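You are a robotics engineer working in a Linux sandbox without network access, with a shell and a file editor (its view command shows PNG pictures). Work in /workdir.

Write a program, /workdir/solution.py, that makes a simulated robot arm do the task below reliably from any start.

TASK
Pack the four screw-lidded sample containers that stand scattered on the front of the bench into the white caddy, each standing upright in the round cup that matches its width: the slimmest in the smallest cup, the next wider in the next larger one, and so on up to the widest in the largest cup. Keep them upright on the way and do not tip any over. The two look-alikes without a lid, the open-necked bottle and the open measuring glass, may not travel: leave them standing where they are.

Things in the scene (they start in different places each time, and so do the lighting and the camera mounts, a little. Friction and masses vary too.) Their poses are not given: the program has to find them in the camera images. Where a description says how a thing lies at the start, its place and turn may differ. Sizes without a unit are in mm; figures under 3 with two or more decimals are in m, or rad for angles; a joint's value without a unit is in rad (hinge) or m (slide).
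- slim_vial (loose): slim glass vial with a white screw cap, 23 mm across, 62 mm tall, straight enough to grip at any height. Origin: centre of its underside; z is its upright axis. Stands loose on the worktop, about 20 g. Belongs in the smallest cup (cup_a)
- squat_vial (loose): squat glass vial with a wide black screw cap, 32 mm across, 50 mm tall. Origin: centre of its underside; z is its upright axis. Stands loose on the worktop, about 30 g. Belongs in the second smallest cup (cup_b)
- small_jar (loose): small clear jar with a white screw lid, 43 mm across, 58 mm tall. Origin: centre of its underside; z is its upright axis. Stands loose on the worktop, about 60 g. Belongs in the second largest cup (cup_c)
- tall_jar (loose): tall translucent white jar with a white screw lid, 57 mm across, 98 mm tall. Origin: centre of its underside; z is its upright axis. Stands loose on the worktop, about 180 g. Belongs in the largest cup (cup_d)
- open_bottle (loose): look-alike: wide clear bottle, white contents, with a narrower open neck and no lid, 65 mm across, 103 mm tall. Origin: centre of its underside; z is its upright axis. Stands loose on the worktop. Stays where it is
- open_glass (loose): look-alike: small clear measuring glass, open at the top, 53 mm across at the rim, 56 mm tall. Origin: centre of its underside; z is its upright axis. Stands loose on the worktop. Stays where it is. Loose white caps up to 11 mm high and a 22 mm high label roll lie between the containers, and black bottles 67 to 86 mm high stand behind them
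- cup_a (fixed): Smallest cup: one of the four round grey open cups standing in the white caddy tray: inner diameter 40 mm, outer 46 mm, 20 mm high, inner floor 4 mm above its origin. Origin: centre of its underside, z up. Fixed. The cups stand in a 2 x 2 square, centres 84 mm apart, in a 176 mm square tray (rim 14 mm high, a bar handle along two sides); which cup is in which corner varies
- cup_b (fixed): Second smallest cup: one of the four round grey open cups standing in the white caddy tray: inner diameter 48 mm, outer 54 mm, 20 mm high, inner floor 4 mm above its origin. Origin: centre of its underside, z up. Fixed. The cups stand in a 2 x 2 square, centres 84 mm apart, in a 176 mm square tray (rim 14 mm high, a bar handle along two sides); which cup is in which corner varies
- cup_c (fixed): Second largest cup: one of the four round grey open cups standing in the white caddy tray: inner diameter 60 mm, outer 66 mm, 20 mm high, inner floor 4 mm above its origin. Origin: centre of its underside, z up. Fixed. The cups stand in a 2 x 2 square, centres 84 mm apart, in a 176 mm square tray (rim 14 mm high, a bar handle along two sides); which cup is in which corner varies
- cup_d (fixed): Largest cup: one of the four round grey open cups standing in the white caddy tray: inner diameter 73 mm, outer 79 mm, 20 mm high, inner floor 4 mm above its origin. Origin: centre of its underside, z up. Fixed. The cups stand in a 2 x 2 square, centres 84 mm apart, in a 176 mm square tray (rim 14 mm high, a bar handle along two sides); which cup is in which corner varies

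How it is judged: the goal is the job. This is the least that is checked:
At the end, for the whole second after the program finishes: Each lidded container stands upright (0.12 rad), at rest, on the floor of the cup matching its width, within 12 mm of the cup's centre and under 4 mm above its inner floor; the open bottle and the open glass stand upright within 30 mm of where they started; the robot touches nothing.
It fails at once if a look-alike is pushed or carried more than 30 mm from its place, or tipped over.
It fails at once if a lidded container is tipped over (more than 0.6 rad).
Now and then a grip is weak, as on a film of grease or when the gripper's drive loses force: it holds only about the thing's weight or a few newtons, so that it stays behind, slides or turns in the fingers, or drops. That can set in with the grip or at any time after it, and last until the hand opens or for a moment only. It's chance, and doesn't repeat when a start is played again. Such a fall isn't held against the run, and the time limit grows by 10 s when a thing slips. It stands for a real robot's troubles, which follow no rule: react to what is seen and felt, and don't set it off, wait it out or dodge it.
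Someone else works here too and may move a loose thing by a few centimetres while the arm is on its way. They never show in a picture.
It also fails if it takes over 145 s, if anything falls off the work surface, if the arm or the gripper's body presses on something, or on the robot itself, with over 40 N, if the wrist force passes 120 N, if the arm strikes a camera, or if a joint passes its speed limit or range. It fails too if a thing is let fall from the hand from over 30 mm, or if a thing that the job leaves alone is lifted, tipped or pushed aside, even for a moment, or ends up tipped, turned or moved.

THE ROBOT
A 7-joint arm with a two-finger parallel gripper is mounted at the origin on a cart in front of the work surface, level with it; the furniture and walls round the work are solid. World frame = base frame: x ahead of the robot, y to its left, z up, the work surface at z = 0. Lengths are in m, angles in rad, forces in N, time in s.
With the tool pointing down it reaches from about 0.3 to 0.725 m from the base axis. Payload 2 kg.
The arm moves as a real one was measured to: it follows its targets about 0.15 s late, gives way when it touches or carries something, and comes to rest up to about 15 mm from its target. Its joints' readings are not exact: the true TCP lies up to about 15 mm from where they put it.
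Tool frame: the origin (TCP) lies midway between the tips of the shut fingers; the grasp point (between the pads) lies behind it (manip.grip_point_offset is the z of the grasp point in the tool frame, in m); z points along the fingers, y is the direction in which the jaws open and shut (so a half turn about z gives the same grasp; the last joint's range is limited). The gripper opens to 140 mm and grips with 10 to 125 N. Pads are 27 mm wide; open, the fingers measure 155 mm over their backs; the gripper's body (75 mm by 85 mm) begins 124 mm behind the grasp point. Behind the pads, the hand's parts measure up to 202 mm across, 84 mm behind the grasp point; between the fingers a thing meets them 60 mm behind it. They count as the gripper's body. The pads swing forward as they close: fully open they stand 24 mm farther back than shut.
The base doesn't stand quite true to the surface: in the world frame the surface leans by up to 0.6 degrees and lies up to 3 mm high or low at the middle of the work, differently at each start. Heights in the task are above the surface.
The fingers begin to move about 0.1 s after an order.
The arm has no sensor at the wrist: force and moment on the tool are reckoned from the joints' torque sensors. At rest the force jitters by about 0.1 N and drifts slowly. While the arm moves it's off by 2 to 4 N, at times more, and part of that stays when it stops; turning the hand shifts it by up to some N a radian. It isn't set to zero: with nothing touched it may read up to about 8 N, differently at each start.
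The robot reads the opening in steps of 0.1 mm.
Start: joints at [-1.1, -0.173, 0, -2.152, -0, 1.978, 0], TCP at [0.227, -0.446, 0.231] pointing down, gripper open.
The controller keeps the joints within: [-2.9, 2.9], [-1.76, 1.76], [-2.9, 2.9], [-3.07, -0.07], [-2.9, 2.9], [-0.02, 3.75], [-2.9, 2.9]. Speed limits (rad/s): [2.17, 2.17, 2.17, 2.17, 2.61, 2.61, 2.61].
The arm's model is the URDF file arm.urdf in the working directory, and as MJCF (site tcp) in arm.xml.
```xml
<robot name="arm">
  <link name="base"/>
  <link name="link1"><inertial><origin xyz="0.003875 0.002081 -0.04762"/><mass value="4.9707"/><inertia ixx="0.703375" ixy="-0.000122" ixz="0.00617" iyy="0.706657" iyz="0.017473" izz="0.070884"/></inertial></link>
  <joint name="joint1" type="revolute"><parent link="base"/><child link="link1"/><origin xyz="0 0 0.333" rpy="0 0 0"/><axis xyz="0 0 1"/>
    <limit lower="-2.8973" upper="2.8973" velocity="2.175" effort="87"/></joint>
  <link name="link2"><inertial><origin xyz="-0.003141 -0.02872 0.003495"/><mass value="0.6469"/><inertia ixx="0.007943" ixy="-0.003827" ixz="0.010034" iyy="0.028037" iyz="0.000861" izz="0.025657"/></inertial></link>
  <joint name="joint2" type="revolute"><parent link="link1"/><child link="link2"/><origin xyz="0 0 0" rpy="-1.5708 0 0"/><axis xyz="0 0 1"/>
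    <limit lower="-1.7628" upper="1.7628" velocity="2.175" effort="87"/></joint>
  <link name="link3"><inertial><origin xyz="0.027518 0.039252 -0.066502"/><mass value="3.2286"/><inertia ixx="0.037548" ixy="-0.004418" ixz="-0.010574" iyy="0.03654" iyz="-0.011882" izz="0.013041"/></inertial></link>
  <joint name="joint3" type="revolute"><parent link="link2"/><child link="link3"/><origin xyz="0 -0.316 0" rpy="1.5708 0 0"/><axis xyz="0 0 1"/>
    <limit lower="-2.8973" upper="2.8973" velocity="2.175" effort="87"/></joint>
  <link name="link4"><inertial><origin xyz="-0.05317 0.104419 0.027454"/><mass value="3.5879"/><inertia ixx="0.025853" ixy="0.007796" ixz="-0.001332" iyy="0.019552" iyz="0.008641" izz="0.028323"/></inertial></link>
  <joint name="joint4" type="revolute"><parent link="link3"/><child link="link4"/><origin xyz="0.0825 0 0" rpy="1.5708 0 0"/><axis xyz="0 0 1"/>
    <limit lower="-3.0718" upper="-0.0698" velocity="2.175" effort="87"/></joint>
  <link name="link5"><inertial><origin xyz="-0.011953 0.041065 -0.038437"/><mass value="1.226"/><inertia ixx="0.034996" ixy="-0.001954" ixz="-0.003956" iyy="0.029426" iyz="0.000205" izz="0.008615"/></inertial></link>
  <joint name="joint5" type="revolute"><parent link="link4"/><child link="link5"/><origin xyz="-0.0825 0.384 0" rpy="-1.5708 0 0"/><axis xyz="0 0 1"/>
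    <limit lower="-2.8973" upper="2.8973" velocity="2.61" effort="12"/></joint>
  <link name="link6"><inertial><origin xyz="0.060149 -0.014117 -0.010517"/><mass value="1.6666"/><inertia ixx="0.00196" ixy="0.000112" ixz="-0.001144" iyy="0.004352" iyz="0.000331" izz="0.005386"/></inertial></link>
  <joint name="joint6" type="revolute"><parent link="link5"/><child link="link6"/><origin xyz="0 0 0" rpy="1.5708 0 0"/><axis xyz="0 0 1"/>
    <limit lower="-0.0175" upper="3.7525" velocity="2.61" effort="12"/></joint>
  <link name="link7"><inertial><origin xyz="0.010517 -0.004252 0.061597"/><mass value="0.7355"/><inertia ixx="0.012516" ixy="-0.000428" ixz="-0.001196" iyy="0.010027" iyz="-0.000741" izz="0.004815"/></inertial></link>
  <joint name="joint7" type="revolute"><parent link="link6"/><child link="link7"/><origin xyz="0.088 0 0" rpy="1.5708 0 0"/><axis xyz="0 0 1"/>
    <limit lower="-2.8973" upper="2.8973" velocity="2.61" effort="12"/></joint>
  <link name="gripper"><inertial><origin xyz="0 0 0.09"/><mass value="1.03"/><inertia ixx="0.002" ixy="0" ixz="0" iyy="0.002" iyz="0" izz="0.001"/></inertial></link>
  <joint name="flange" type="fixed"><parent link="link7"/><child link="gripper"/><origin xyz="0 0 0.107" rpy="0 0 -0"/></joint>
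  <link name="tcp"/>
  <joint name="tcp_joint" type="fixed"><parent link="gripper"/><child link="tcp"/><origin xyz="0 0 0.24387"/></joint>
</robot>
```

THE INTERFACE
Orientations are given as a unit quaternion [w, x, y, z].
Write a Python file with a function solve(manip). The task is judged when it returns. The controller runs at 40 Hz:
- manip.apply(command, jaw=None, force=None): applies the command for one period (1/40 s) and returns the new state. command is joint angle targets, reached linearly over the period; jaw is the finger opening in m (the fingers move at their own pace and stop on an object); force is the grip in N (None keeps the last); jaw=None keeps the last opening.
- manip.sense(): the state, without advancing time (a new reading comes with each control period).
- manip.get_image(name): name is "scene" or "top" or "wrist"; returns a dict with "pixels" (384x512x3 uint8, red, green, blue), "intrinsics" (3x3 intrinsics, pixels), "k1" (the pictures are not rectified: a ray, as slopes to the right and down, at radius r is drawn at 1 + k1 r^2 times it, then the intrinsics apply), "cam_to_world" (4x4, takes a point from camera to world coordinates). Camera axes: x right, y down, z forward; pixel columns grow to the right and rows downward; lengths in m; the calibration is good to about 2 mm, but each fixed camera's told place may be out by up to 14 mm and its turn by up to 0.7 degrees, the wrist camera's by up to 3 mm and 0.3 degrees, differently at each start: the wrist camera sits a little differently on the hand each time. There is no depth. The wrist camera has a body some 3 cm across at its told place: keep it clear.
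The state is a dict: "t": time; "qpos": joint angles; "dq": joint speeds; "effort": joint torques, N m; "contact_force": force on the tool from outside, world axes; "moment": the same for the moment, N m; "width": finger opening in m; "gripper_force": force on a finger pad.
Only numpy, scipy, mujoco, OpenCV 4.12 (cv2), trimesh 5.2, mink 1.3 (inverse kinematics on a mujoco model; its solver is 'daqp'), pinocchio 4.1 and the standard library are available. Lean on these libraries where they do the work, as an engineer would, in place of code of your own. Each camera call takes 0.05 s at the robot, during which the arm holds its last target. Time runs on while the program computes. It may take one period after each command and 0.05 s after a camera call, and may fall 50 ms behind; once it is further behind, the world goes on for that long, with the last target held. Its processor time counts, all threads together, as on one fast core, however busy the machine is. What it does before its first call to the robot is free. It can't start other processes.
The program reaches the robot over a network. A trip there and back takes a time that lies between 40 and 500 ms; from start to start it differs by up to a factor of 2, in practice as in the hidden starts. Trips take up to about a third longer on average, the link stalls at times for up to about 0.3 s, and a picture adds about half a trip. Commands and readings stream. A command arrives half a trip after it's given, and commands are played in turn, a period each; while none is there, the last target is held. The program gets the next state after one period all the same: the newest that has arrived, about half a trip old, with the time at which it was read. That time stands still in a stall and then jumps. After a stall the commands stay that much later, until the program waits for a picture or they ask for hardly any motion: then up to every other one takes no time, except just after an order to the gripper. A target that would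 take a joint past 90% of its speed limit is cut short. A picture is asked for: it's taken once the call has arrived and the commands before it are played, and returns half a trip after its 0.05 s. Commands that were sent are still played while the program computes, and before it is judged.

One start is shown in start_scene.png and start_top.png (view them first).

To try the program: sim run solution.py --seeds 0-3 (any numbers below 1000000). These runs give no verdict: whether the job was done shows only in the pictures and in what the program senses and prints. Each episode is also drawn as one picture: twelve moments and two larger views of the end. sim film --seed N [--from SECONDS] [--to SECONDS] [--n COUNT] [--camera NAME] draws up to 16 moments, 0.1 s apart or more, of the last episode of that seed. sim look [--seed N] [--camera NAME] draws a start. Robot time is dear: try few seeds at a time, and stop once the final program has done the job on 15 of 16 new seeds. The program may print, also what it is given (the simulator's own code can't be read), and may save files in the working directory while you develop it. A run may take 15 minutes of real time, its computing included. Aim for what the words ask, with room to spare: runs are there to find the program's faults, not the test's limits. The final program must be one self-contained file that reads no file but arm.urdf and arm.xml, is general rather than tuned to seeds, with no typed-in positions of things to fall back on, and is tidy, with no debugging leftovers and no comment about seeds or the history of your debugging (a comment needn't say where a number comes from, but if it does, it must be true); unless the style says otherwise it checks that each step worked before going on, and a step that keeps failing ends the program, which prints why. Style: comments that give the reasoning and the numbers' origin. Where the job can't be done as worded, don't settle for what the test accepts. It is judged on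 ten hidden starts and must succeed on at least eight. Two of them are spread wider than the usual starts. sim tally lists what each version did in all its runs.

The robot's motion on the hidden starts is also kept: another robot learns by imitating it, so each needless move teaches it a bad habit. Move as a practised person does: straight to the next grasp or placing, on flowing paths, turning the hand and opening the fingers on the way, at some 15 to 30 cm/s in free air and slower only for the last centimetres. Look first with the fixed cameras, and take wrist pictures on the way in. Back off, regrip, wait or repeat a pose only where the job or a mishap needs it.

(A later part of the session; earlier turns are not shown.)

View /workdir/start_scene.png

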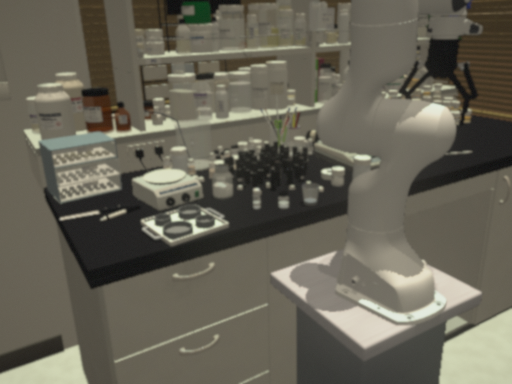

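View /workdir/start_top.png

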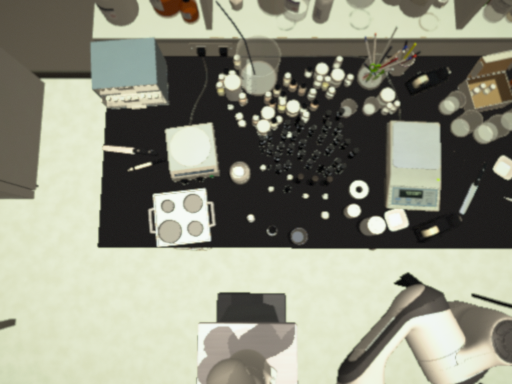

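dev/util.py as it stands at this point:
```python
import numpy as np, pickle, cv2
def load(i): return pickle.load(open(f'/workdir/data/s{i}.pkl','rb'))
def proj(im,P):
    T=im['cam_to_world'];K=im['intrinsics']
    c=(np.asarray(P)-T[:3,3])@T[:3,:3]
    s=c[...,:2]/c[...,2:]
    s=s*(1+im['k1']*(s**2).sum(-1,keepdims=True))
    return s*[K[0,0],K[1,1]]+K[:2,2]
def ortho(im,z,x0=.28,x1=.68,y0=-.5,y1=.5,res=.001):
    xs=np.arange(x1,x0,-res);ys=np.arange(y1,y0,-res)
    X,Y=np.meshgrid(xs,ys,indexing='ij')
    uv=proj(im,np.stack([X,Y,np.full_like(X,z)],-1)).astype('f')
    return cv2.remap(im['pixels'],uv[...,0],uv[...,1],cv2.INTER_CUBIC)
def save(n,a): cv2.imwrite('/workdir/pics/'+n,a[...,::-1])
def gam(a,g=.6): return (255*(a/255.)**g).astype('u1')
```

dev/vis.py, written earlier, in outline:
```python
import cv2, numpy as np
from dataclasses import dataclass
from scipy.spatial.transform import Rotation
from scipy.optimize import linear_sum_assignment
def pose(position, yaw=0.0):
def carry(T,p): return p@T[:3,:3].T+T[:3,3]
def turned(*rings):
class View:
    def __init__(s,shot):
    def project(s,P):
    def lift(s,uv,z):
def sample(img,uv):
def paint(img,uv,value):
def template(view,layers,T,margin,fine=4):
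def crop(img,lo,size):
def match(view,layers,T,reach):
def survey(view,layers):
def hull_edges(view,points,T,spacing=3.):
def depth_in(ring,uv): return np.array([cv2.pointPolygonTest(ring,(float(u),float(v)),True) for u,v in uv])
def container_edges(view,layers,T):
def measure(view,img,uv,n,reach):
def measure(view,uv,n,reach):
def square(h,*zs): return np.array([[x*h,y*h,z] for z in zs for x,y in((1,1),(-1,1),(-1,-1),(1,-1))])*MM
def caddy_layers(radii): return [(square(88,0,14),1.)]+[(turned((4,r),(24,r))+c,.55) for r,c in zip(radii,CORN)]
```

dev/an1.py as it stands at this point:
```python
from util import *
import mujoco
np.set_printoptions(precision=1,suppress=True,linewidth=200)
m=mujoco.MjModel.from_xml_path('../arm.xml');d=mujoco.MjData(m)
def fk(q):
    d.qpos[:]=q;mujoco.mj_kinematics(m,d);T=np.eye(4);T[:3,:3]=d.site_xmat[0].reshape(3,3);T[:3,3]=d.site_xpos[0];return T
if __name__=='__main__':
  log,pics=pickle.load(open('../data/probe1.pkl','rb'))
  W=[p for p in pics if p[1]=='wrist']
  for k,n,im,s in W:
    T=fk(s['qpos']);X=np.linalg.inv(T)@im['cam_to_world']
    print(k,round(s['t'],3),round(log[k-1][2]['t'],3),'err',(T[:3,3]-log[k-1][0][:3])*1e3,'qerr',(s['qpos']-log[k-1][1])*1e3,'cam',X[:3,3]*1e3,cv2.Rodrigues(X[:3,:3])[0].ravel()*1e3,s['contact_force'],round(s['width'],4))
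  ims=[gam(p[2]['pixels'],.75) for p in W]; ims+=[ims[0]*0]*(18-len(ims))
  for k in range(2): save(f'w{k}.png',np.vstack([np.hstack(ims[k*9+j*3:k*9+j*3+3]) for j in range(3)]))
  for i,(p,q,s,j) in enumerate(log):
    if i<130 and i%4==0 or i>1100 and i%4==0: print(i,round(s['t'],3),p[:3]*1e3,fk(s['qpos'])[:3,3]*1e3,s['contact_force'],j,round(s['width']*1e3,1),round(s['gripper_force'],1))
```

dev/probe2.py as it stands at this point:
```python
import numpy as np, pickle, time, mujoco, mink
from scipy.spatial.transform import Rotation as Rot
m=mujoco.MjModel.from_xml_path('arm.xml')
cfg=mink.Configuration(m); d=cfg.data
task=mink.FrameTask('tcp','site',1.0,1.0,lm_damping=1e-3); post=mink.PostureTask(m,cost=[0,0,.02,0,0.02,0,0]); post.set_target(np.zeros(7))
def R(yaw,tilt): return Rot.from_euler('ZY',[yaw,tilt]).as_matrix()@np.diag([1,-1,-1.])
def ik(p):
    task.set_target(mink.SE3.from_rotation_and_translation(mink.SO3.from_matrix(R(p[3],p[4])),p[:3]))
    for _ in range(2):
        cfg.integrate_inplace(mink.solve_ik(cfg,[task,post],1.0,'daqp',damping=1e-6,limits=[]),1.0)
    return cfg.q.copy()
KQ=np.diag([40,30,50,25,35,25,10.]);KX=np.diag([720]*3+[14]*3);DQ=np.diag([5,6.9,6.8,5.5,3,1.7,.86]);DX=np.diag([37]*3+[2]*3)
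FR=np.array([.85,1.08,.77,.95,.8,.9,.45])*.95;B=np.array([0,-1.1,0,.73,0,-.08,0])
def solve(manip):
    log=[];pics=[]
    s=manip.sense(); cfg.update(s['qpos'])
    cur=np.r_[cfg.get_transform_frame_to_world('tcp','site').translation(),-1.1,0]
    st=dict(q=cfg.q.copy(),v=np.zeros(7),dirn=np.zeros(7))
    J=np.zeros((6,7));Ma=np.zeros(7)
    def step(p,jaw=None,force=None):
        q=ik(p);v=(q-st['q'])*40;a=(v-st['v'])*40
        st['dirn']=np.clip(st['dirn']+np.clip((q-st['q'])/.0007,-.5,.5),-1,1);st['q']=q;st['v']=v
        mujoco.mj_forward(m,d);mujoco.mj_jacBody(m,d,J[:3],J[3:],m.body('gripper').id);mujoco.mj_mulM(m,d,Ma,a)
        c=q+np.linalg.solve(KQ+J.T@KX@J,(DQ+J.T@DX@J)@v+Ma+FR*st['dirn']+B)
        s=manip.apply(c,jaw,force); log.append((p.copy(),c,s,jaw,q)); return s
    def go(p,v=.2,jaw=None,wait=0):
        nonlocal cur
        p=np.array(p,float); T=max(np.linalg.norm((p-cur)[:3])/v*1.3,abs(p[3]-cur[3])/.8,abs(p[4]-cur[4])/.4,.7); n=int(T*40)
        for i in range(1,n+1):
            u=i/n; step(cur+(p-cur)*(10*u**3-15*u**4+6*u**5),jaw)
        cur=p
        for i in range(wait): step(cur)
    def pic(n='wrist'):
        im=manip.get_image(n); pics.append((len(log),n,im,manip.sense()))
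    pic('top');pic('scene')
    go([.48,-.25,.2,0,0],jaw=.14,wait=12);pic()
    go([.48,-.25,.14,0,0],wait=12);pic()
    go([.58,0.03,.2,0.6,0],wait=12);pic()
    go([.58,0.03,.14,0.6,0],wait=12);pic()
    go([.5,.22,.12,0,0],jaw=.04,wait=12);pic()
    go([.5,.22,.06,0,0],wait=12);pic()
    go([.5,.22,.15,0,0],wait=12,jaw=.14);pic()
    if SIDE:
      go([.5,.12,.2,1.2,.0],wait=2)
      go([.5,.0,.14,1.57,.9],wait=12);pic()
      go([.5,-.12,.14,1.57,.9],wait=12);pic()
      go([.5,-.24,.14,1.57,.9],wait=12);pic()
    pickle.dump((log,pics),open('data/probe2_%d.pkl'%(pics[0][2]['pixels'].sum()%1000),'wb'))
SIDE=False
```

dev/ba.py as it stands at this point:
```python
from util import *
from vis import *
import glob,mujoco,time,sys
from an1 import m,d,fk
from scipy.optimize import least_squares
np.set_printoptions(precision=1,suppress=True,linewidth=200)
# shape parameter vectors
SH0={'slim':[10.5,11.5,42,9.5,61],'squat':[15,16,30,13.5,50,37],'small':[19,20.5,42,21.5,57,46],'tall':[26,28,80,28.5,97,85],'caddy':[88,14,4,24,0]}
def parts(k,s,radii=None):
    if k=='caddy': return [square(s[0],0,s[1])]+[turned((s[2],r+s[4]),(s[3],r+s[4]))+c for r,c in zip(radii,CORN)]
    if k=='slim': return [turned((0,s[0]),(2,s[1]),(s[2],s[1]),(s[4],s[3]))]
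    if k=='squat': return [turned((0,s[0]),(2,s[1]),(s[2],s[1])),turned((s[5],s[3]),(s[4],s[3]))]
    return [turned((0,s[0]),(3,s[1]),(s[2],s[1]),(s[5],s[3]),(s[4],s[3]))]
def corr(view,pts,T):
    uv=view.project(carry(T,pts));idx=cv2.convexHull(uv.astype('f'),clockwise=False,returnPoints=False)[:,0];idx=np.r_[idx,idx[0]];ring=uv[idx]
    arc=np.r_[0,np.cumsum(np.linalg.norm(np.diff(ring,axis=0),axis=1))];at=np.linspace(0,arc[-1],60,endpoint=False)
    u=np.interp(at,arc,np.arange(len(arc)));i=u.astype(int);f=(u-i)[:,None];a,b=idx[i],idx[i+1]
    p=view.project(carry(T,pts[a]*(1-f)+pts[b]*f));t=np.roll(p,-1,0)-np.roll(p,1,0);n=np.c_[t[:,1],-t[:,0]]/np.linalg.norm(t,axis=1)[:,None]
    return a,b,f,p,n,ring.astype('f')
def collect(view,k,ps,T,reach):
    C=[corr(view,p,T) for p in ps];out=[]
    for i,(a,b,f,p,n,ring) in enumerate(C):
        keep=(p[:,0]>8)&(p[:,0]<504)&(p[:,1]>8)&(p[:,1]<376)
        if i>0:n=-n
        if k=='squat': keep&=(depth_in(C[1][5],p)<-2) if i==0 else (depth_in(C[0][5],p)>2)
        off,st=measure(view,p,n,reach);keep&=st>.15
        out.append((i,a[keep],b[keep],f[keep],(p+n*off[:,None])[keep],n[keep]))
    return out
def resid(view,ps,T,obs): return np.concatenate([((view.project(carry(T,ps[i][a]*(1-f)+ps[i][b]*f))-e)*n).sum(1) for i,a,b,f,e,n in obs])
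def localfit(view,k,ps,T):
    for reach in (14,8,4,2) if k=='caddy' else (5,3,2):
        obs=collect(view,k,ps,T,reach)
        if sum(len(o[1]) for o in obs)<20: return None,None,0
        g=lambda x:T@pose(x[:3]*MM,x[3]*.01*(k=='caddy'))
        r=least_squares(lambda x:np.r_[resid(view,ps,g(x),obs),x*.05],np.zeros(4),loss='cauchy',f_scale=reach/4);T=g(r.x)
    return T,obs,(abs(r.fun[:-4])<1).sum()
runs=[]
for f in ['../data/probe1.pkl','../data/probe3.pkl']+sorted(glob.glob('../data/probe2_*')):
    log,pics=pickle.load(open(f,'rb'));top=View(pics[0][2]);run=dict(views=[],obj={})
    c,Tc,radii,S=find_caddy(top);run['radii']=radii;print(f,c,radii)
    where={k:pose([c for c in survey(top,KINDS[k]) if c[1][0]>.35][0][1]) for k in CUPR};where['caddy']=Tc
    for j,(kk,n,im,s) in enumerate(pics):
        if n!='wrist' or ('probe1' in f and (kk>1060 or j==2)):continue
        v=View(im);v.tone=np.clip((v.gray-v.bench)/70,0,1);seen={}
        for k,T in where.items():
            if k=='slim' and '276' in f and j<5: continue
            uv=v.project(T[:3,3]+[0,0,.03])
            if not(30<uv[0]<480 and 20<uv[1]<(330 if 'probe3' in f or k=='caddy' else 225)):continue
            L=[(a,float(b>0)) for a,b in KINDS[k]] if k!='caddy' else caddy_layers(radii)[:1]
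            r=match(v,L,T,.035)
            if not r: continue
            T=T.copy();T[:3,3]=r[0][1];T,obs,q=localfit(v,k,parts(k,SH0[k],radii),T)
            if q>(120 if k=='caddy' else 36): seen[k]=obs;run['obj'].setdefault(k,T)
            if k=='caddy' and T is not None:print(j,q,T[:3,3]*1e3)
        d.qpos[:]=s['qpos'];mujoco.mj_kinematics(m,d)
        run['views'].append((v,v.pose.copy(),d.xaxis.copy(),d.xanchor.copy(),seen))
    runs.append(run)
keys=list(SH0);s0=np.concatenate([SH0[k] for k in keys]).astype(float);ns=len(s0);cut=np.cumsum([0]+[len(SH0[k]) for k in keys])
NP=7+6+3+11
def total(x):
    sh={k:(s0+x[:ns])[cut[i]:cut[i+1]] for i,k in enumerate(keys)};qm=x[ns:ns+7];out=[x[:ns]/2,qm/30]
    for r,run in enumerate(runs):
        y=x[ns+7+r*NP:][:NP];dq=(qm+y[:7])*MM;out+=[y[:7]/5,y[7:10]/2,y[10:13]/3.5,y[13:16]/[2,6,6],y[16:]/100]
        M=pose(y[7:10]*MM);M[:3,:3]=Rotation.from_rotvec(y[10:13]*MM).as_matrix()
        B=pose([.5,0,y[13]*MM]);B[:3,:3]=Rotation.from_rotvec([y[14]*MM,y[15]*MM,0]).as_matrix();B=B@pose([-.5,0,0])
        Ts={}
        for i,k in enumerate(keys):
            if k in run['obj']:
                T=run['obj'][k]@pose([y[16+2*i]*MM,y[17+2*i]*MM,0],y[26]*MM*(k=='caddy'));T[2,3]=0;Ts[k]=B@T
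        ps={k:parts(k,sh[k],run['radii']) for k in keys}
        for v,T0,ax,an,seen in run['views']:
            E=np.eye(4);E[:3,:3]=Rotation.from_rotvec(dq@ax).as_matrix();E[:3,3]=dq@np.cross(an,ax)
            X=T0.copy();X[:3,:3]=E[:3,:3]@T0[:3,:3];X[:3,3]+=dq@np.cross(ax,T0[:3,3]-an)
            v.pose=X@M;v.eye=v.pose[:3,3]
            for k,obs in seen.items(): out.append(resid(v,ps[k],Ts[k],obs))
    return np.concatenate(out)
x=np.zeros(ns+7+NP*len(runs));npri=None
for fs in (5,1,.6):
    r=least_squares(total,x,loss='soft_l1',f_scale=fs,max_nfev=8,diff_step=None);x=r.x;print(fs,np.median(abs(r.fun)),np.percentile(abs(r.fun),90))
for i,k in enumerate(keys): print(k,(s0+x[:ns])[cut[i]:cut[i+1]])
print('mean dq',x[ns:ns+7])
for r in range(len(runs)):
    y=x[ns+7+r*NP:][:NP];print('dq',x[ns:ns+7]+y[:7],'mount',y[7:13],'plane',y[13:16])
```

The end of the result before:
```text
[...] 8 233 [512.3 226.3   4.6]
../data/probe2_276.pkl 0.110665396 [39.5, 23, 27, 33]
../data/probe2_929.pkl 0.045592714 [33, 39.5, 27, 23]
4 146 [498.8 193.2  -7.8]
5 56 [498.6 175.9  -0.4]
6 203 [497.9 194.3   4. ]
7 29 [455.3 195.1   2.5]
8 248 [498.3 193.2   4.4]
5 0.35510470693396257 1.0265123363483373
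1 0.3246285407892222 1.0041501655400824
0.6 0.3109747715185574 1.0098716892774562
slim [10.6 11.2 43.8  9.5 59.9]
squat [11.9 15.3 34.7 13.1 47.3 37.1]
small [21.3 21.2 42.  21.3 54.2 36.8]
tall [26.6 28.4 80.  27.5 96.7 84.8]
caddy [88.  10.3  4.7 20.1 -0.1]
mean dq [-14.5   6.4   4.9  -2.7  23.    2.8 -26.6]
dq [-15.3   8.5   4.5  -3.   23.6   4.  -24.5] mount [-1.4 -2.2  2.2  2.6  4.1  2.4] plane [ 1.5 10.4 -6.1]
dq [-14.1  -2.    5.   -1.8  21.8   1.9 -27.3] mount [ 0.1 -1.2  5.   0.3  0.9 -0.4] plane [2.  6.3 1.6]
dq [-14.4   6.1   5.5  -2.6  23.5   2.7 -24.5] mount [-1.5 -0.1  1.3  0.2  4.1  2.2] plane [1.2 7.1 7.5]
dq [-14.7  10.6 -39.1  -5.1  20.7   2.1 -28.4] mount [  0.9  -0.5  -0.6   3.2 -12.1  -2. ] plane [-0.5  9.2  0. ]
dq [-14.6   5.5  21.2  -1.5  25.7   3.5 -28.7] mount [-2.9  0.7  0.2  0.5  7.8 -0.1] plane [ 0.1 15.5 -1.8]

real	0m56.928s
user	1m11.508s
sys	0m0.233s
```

```bash
cd /workdir; python - <<'EOF'
s=open('dev/probe2.py').read()
a=s.index("    go([.48,-.25,.2,0,0]");b=s.index("    pickle.dump")
s=s[:a]+"""    for p in [(.48,-.33,.16,-1.4,0),(.56,-.33,.14,0,0),(.5,-.28,.22,1.0,0),(.5,-.15,.14,1.6,0),(.5,-.1,.18,1.5,.6),(.62,0,.14,.6,0),(.5,-.05,.28,0,0),(.46,0.0,.16,0,-.4),(.52,0.05,.14,-1.5,0),(.5,.1,.18,-1.3,.5),(.5,.26,.14,-1.2,0),(.56,.3,.13,0,0),(.48,.28,.28,.3,0),(.5,.28,.15,.4,-.4),(.46,.3,.1,1.3,0),(.5,.28,.14,2.4,0)]:
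        go(p,v=.25,jaw=.14,wait=8);pic()
"""+s[b:].replace('probe2_','probe4_')
open('dev/probe4.py','w').write(s)
import sys;sys.path.insert(0,'dev')
import numpy as np, probe4
class M:
    Q=[]
    def sense(s): return {'qpos':np.array([-1.1,-.173,0,-2.152,0,1.978,0])}
    def apply(s,c,j,f): s.Q.append(c);return {}
    def get_image(s,n): return {'pixels':np.zeros(1,int)}
probe4.solve(M());Q=np.array(M.Q);print(len(Q)/40,Q.min(0),Q.max(0),abs(np.diff(Q,axis=0)).max(0)*40)
EOF
rm data/probe4_0.pkl;  sim run dev/probe4.py --seeds 5-6
```

```text
23.55 [-1.09889303 -0.58964786 -0.0721685  -2.88419145 -0.65423165  1.79956666
 -1.95409549] [ 0.59462993  0.36168972  0.12989189 -1.68973566  0.51080782  2.79335948
  1.70502757] [0.84315018 1.80932215 0.60268216 1.73320026 0.92825152 1.71955089
 1.99521003]
seed 5: ran (28.75 s)
  peaks (forces smoothed over 0.04 s; joint_speed as a share of its limit): {'wrist_N': 2.98, 'joint_speed': 0.74}
seed 6: ran (29.57 s)
  peaks (forces smoothed over 0.04 s; joint_speed as a share of its limit): {'wrist_N': 5.04, 'joint_speed': 0.71}
seed 5 drawn, picture: /workdir/pics/film_21_5.png
seed 6 drawn, picture: /workdir/pics/film_21_6.png
2 run
```

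```bash
cd /workdir/dev; python - <<'EOF'
s=open('ba.py').read()
s=s.replace("sorted(glob.glob('../data/probe2_*'))","sorted(glob.glob('../data/probe[24]_*'))")
s=s.replace("        v=View(im);v.tone","""        d.qpos[:]=s['qpos'];mujoco.mj_kinematics(m,d);im=dict(im);T0=im['cam_to_world'];X=T0.copy();X[:3,:3]=Rotation.from_rotvec(Q0@d.xaxis).as_matrix()@T0[:3,:3];X[:3,3]+=Q0@np.cross(d.xaxis,T0[:3,3]-d.xanchor);im['cam_to_world']=X
        v=View(im);v.tone""")
s=s.replace("runs=[]","runs=[];Q0=np.array([-14,6,0,-2,23,3,-20])*MM")
s=s.replace("v.pose.copy(),d.xaxis","T0.copy(),d.xaxis")
s=s.replace("            r=match(v,L,T,.035)\n            if not r: continue\n            T=T.copy();T[:3,3]=r[0][1];","""            if k in run['obj']: T=run['obj'][k]
            r=match(v,L,T,.025)
            if not r and k not in run['obj']: continue
            T=T.copy()
            if not(k=='caddy' and k in run['obj']) and r:T[:3,3]=r[0][1]
            """)
s=s.replace("(330 if 'probe3' in f or k=='caddy' else 225)","(330 if 'probe3' in f or 'probe4' in f or k=='caddy' else 225)")
s=s.replace("            if q>(120 if k=='caddy' else 36):","            if q>(120 if k=='caddy' else 42) and (k not in run['obj'] or np.linalg.norm((T-run['obj'][k])[:2,3])<.012):")
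s=s.replace("if k=='caddy' and T is not None:print(j,q,T[:3,3]*1e3)","if k in seen and 'probe4' in f:print(k,j,q,T[:3,3]*1e3)")
s=s.replace("y[16:]/100]","y[16:]/100]").replace("x=np.zeros(ns+7+NP*len(runs))","x=np.zeros(ns+7+NP*len(runs));x[ns:ns+7]=Q0*1e3").replace("y[:7]/5","y[:7]/2")
s=s.replace("for fs in (5,1,.6):","for fs in (3,.6):").replace("loss='soft_l1',f_scale=fs,max_nfev=8","loss='soft_l1',f_scale=fs,max_nfev=10,x_scale='jac'")
s=s.replace("out.append(resid(v,ps[k],Ts[k],obs))","out.append(resid(v,ps[k],Ts[k],obs))").replace("    return np.concatenate(out)\nx=","    return np.concatenate([np.tile(o,6) if len(o)<18 or o is out[0] else o for o in out])\nx=")
open('ba.py','w').write(s)
EOF
time python ba.py
```

```text
../data/probe1.pkl 0.0688095 [27, 33, 39.5, 23]
../data/probe3.pkl 0.08632436 [39.5, 33, 23, 27]
../data/probe2_179.pkl 0.061280627 [39.5, 23, 27, 33]
../data/probe2_276.pkl 0.110665396 [39.5, 23, 27, 33]
../data/probe2_929.pkl 0.045592714 [33, 39.5, 27, 23]
../data/probe4_162.pkl 0.06115322 [27, 23, 39.5, 33]
tall 2 60 [ 439.7 -331.9   -0.5]
slim 3 48 [ 461.  -172.7   -8.1]
slim 4 59 [ 461.1 -172.8   -8.2]
tall 4 58 [ 439.1 -328.7   -3.8]
slim 5 54 [ 458.1 -176.1   -8.3]
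squat 7 56 [625.4  -7.2  -4.7]
small 7 57 [580.7  43.7   4.2]
squat 8 60 [633.3  -7.7 -14.5]
small 8 60 [582.3  43.7   0.7]
slim 9 48 [ 461.1 -177.5    4.7]
small 9 60 [580.7  45.6   5. ]
squat 10 65 [628.4 -17.5  -8.8]
small 10 60 [580.6  42.2   1.6]
caddy 11 147 [513.8 326.1  -1.9]
caddy 12 132 [515.3 323.4  -1.2]
caddy 13 144 [515.5 324.8   1.1]
small 14 49 [580.6  43.7   2.8]
caddy 14 170 [515.1 325.6   1. ]
caddy 15 175 [514.6 327.9   4.7]
caddy 16 164 [513.6 327.    5.2]
caddy 17 178 [512.4 325.6   5.7]
../data/probe4_641.pkl 0.048325002 [23, 27, 33, 39.5]
squat 2 59 [ 512.3 -391.2  -23.1]
squat 3 50 [ 508.2 -385.9  -12. ]
slim 4 57 [ 478.3 -135.5  -17.2]
squat 4 60 [ 508.9 -387.6  -14.4]
slim 5 56 [ 477.1 -141.   -10.8]
small 7 59 [604.4  19.3  -5.8]
tall 7 56 [515.2  63.1  -5.8]
small 8 60 [605.7  19.3  -6. ]
tall 8 58 [517.   63.6  -8.8]
small 9 59 [605.5  21.3  -2.1]
tall 9 49 [516.7  64.5  -2.1]
small 10 60 [606.3  20.2  -3.8]
tall 11 60 [515.9  63.8 -11. ]
caddy 11 167 [507.3 293.   -2.4]
caddy 12 214 [507.5 291.2   0.9]
caddy 13 181 [507.  291.4  -3.1]
tall 14 49 [512.7  64.1   0.5]
caddy 14 203 [505.8 289.6  -0.5]
caddy 15 190 [506.7 291.8   0.5]
caddy 16 161 [506.3 290.2  -1.8]
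caddy 17 196 [508.1 288.6   0.6]
3 0.37250723003644837 1.2086160716259935
0.6 0.3267796639513605 1.2337265566044429
slim [11.  11.2 43.6  9.1 60.1]
squat [13.  15.2 34.2 13.1 49.8 36.6]
small [20.8 21.2 42.  21.2 54.5 45.5]
tall [27.8 28.7 80.  27.7 94.9 84.9]
caddy [88.  11.6  5.8 20.4 -0.1]
mean dq [-13.1   5.2   6.4  -5.7  25.3   4.2 -26.1]
dq [-13.1   5.7   6.5  -5.7  25.6   4.4 -26. ] mount [-0.7 -1.8  1.   3.   2.   1.1] plane [ 3.   6.2 -2.5]
dq [-13.1   4.7   6.7  -5.2  25.1   4.1 -26. ] mount [ 0.5 -1.7  2.1 -0.1  0.7  0.4] plane [ 0.7 -1.5  1.8]
dq [-13.1   5.2   6.5  -5.5  25.4   4.4 -26. ] mount [-0.3 -0.3  0.9 -0.4  1.2  0.6] plane [1.  1.6 5.4]
dq [-13.1   5.4   6.3  -5.9  24.8   4.2 -26.1] mount [-0.  -0.   0.   1.4 -2.2 -0.3] plane [ 0.   8.7 -2.2]
dq [-13.1   5.2   6.6  -5.7  25.5   3.5 -26.1] mount [-0.1 -0.2 -0.4  0.3  3.9  0.7] plane [-0.3  7.5 -0.4]
dq [-13.1   4.8   5.8  -5.8  25.8   5.  -26.2] mount [-0.3 -1.3  0.4  0.9 -0.2 -0.3] plane [4.5 2.8 1.4]
dq [-13.1   5.3   6.5  -6.   24.8   4.2 -26.6] mount [-0.9  0.8 -1.8 -2.4  0.9 -1.1] plane [ 0.4  8.1 -1.8]

real	1m25.258s
user	1m36.572s
sys	0m0.644s
```

```bash
cd /workdir/dev; cat > t2.py <<'EOF'
from util import *
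import vis
from vis import *
from scipy.optimize import least_squares
np.set_printoptions(precision=2,suppress=True,linewidth=200)
K2={
 'slim':[(turned((0,11.2),(44,11.2)),.5),(turned((3,10),(20,10)),.8),(turned((50,9.2),(60,9.2)),1.)],
 'squat':[(turned((0,13),(2,15.2),(34,15.2)),.3),(turned((3,14),(14,14)),.8),(turned((37,13.1),(50,13.1)),0.)],
 'small':[(turned((0,21.2),(45,21.2)),.65),(turned((54.5,21.2)),1.)],
 'tall':[(turned((0,27.8),(3,28.7),(80,28.7)),.55),(turned((95,27.7)),1.)],
 'bottle':[(turned((0,31),(3,32.5),(65,32.5),(103,20)),.65),(turned((35,29)),.8),(turned((45,16)),.9)],
 'glass':[(turned((0,18),(56,26.5)),.22),(turned((4,17)),.5)],
}
V=[View(load(i)['top']) for i in range(14)];S=[View(load(i)['scene']) for i in range(14)]
pos={}
for i,v in enumerate(V):
    c={k:[x for x in survey(v,l) if x[1][0]>.35] for k,l in KINDS.items()}
    for k in c: pos[i,k]=c[k][0][1]
    if np.linalg.norm(pos[i,'bottle']-pos[i,'tall'])<.03: pos[i,'bottle']=c['bottle'][1][1]
for k,L in K2.items():
    rows=[];sh=np.array([s for _,s in L])
    for it in range(2):
      A=[];B=[]
      for i,v in enumerate(V):
        best=None
        for dx in np.arange(-3,3.1,1.5):
          for dy in np.arange(-3,3.1,1.5):
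            T=pose(pos[i,k]+[dx*MM,dy*MM,0]);t,mask,lo=template(v,[(p,s) for (p,_),s in zip(L,sh)],T,2)
            w=crop(v.tone,lo,t.shape[::-1]);c=((w-t)**2*mask).sum()
            if best is None or c<best[0]:best=(c,T,w,mask)
        _,T,w,mask=best
        A.append(np.stack([template(v,[(p,float(a==b)) for b,(p,_) in enumerate(L)],T,2)[0][mask>0] for a in range(len(L))],1));B.append(w[mask>0])
      sh=np.linalg.lstsq(np.concatenate(A),np.concatenate(B),rcond=None)[0]
    print(k,sh,np.array([((a@sh-b)**2).sum()/((a@sh)**2).sum() for a,b in zip(A,B)])*10)
for i,v in enumerate(V):
    s=S[i];s.tone=np.clip((s.gray-s.bench)/60,0,1)
    L=[(turned((0,11.2),(60,10)),1.)]
    print(i,[('%.3f'%c,'%.2f'%min([x[0] for x in match(s,L,pose(p),.03)]+[1])) for c,p in survey(v,KINDS['slim'])[:4]])
EOF
python t2.py
cat > t3.py <<'EOF'
from util import *
from vis import *
from an1 import fk
import glob
def fingers(w):
    back=24*(w/140)**2;h=w/2
    def slab(hx,pts): return np.array([[x,y,-z] for x in(-hx,hx) for y,z in pts])
    pad=slab(13.5,[(h,back),(h+7.5,back),(h+7.5,back+65),(h,back+65)])
    inner=slab(19,[(h-1,back+70),(h+20,back+70),(22,185),(4,185)])
    outer=slab(14,[(h+10,back+68),(h+33,back+72),(66,170),(45,170)])
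    return [p*[1,s,1]*MM for p in(pad,inner,outer) for s in(1,-1)]
ims=[]
for f,j in (('probe2_179',7),('probe2_179',8),('probe2_929',7),('probe1',9),('probe1',12),('probe1',13)):
    log,pics=pickle.load(open(f'../data/{f}.pkl','rb'));k,n,im,s=pics[j];v=View(im);T=fk(s['qpos'])
    a=cv2.resize(gam(im['pixels'],.5),None,fx=1.6,fy=1.6)
    for p in fingers(s['width']*1e3):
        cv2.polylines(a,[cv2.convexHull((v.project(carry(T,p))*1.6).astype(np.int32))],True,(255,0,0))
    ims.append(a)
save('z.png',np.vstack([np.hstack(ims[i*2:i*2+2]) for i in range(3)]))
ims=[]
for i in (0,2,6,10,11,13):
    v=View(load(i)['top']);g=cv2.GaussianBlur(v.gray,(0,0),.7);u8=v.gray.astype('u1')
    med=cv2.medianBlur(np.minimum(u8,90),31).astype('f')
    rng=cv2.morphologyEx(g,cv2.MORPH_GRADIENT,np.ones((3,3)))
    a=np.stack([np.clip((g-med)*8+128,0,255)]*3,-1).astype('u1')[110:260,190:440]
    ims.append(cv2.resize(a,None,fx=3.5,fy=3.5,interpolation=cv2.INTER_CUBIC))
save('z2.png',np.vstack([np.hstack(ims[i*2:i*2+2]) for i in range(3)]))
EOF
python t3.py
```

View /workdir/pics/z.png

View /workdir/pics/z2.png

```text
Traceback (most recent call last):
  File "/workdir/dev/t2.py", line 28, in <module>
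    T=pose(pos[i,k]+[dx*MM,dy*MM,0]);t,mask,lo=template(v,[(p,s) for (p,_),s in zip(L,sh)],T,2)
                                               ~~~~~~~~^^^^^^^^^^^^^^^^^^^^^^^^^^^^^^^^^^^^^^^^
  File "/workdir/dev/vis.py", line 48, in template
    uv=(uv-lo+.5)*fine-.5; paint(img,uv,shade); paint(body,uv,1)
                           ~~~~~^^^^^^^^^^^^^^
  File "/workdir/dev/vis.py", line 42, in paint
    cv2.fillConvexPoly(img,cv2.convexHull(np.round(uv*16).astype(np.int32)),value,shift=4)
    ~~~~~~~~~~~~~~~~~~^^^^^^^^^^^^^^^^^^^^^^^^^^^^^^^^^^^^^^^^^^^^^^^^^^^^^^^^^^^^^^^^^^^^
cv2.error: OpenCV(4.12.0) :-1: error: (-5:Bad argument) in function 'fillConvexPoly'
> Overload resolution failed:
>  - Scalar value for argument 'color' is not numeric
>  - Scalar value for argument 'color' is not numeric
```

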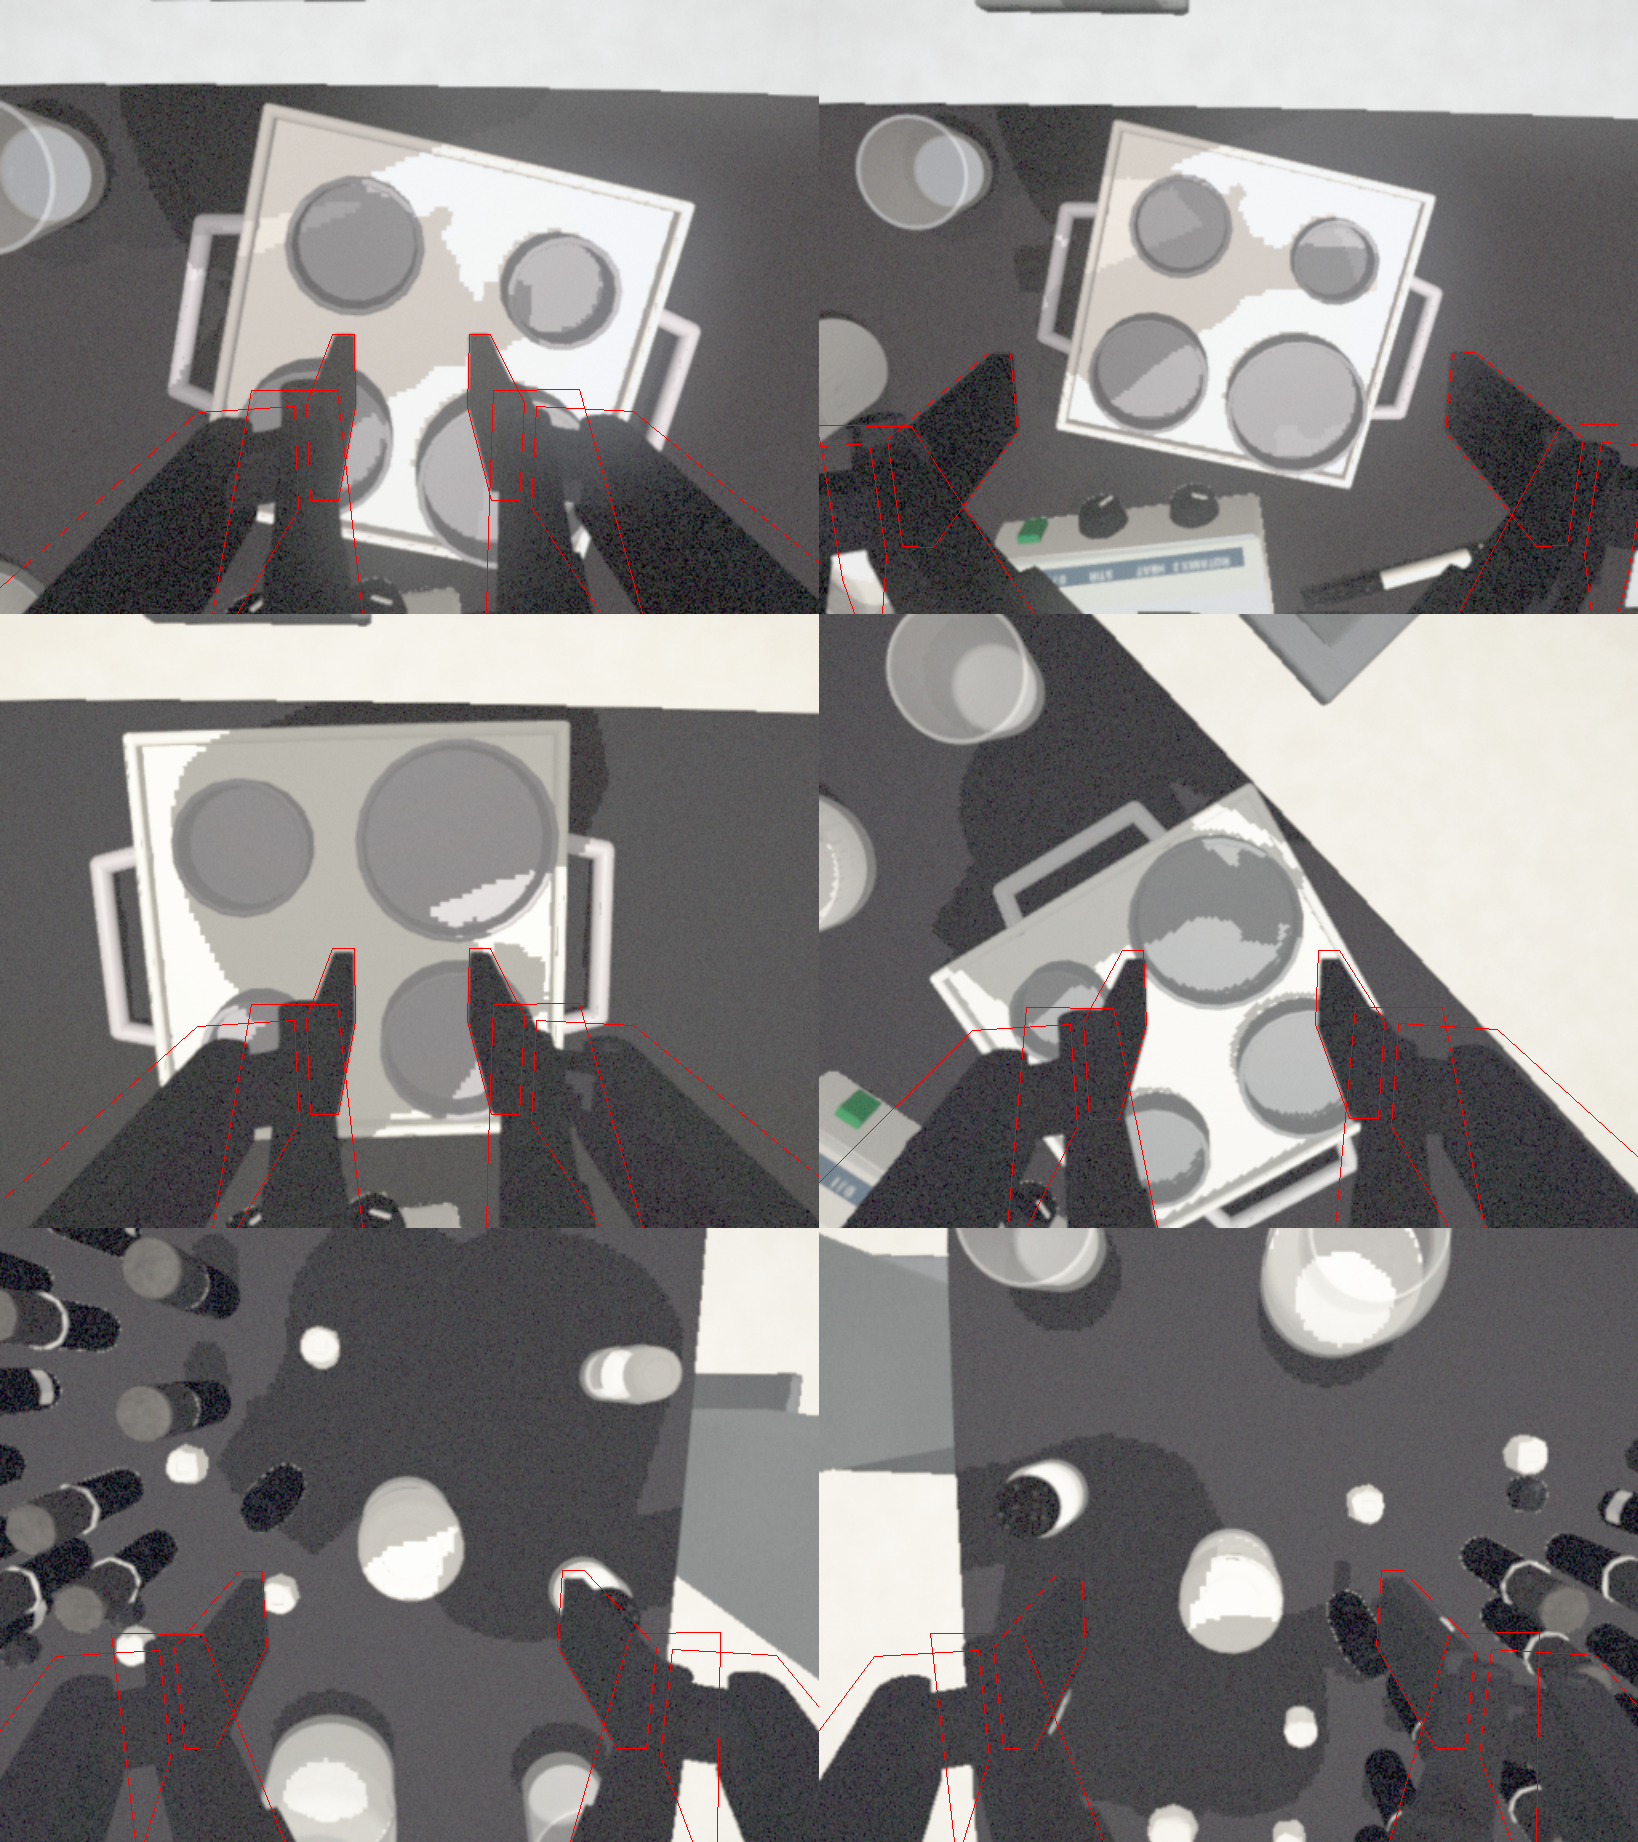

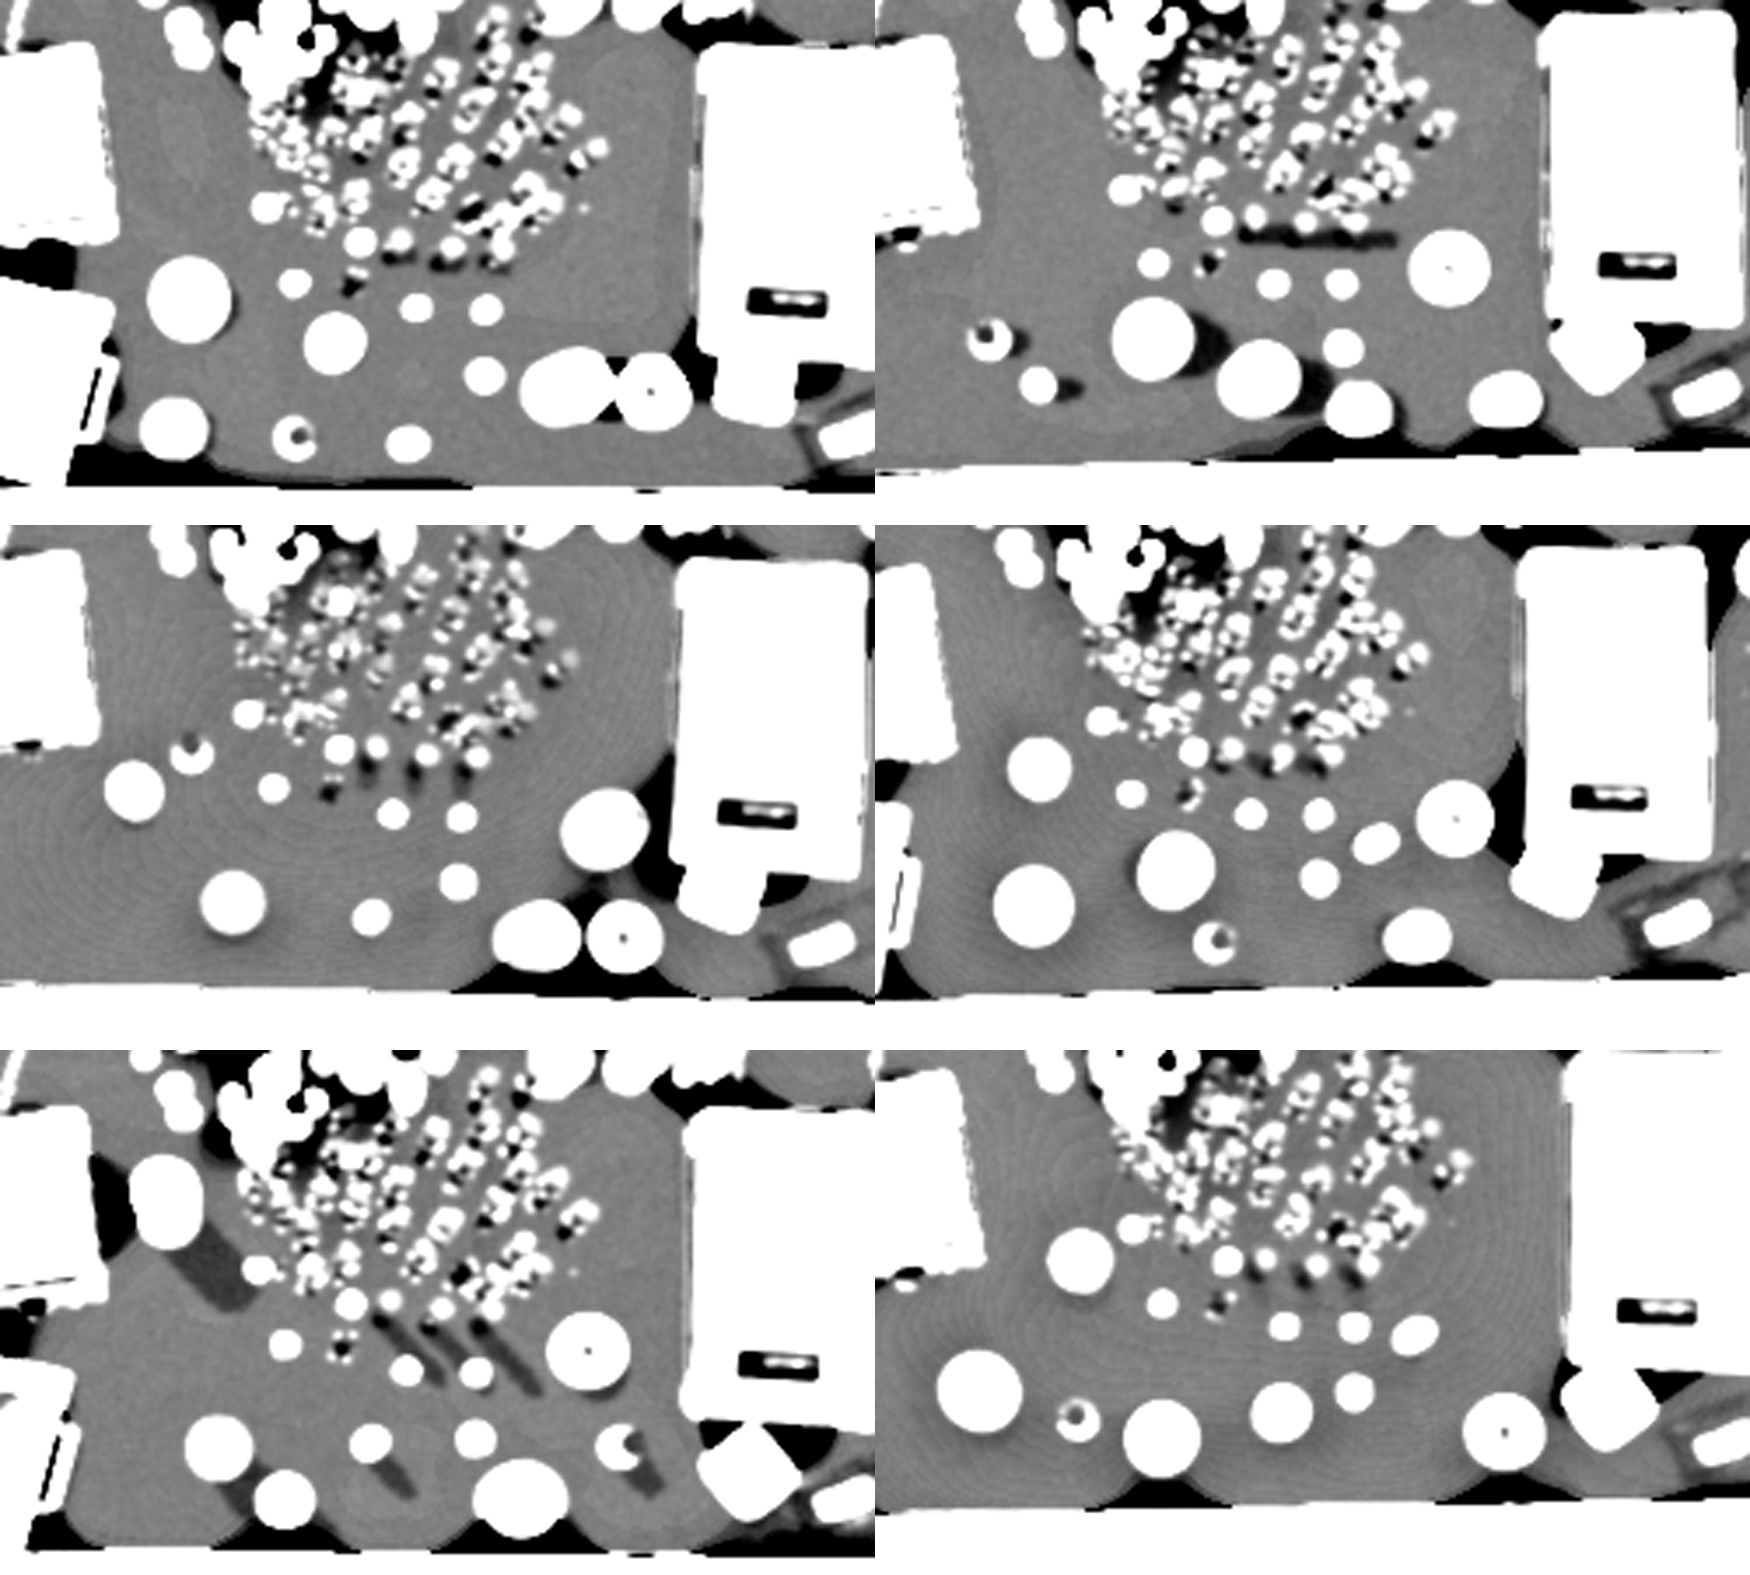

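```bash
cd /workdir/dev; sed -i 's/np.int32)),value,shift/np.int32)),float(value),shift/' vis.py; python t2.py
```

```text
slim [0.61 0.78 0.96] [0.15 0.25 0.12 0.23 0.17 0.16 0.14 0.16 0.23 0.23 0.19 0.1  0.08 0.12]
squat [0.72 1.06 0.01] [1.09 0.22 0.38 1.61 0.37 0.24 0.3  0.22 0.36 0.36 0.48 0.17 0.55 0.5 ]
small [0.45 1.01] [0.05 0.06 0.07 0.05 0.03 0.05 0.06 0.07 0.05 0.06 0.03 0.07 0.05 0.02]
tall [0.38 1.01] [0.14 0.03 0.1  0.04 0.03 0.03 0.08 0.05 0.03 0.03 0.03 0.03 0.04 0.02]
bottle [0.37 0.77 0.89] [0.66 0.46 0.71 0.54 0.2  0.26 0.3  0.22 0.19 0.31 0.38 0.4  0.24 0.15]
glass [0.26 0.49] [0.32 0.22 0.38 0.19 0.5  0.11 0.27 0.18 0.6  0.11 0.11 0.36 0.09 0.11]
0 [('0.009', '0.21'), ('0.048', '0.34'), ('0.122', '0.37'), ('0.279', '0.56')]
1 [('0.022', '0.31'), ('0.061', '0.39'), ('0.118', '0.65'), ('0.282', '0.39')]
2 [('0.038', '0.18'), ('0.056', '0.40'), ('0.121', '0.54'), ('0.258', '0.38')]
3 [('0.035', '0.28'), ('0.060', '0.33'), ('0.122', '0.50'), ('0.258', '0.28')]
4 [('0.036', '0.04'), ('0.062', '0.47'), ('0.151', '0.67'), ('0.266', '0.28')]
5 [('0.032', '0.21'), ('0.066', '0.37'), ('0.103', '0.49'), ('0.298', '0.62')]
6 [('0.029', '0.14'), ('0.077', '0.41'), ('0.113', '0.43'), ('0.278', '0.39')]
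7 [('0.022', '0.16'), ('0.081', '0.40'), ('0.117', '0.44'), ('0.195', '0.24')]
8 [('0.015', '0.40'), ('0.059', '0.47'), ('0.128', '0.51'), ('0.292', '0.33')]
9 [('0.058', '0.28'), ('0.075', '0.37'), ('0.083', '1.00'), ('0.277', '0.44')]
10 [('0.033', '0.05'), ('0.068', '0.05'), ('0.113', '0.61'), ('0.242', '0.23')]
11 [('0.020', '0.31'), ('0.056', '0.51'), ('0.112', '0.64'), ('0.274', '0.40')]
12 [('0.011', '0.18'), ('0.070', '0.29'), ('0.088', '0.37'), ('0.275', '0.43')]
13 [('0.034', '0.11'), ('0.065', '0.12'), ('0.088', '1.00'), ('0.258', '0.27')]
```

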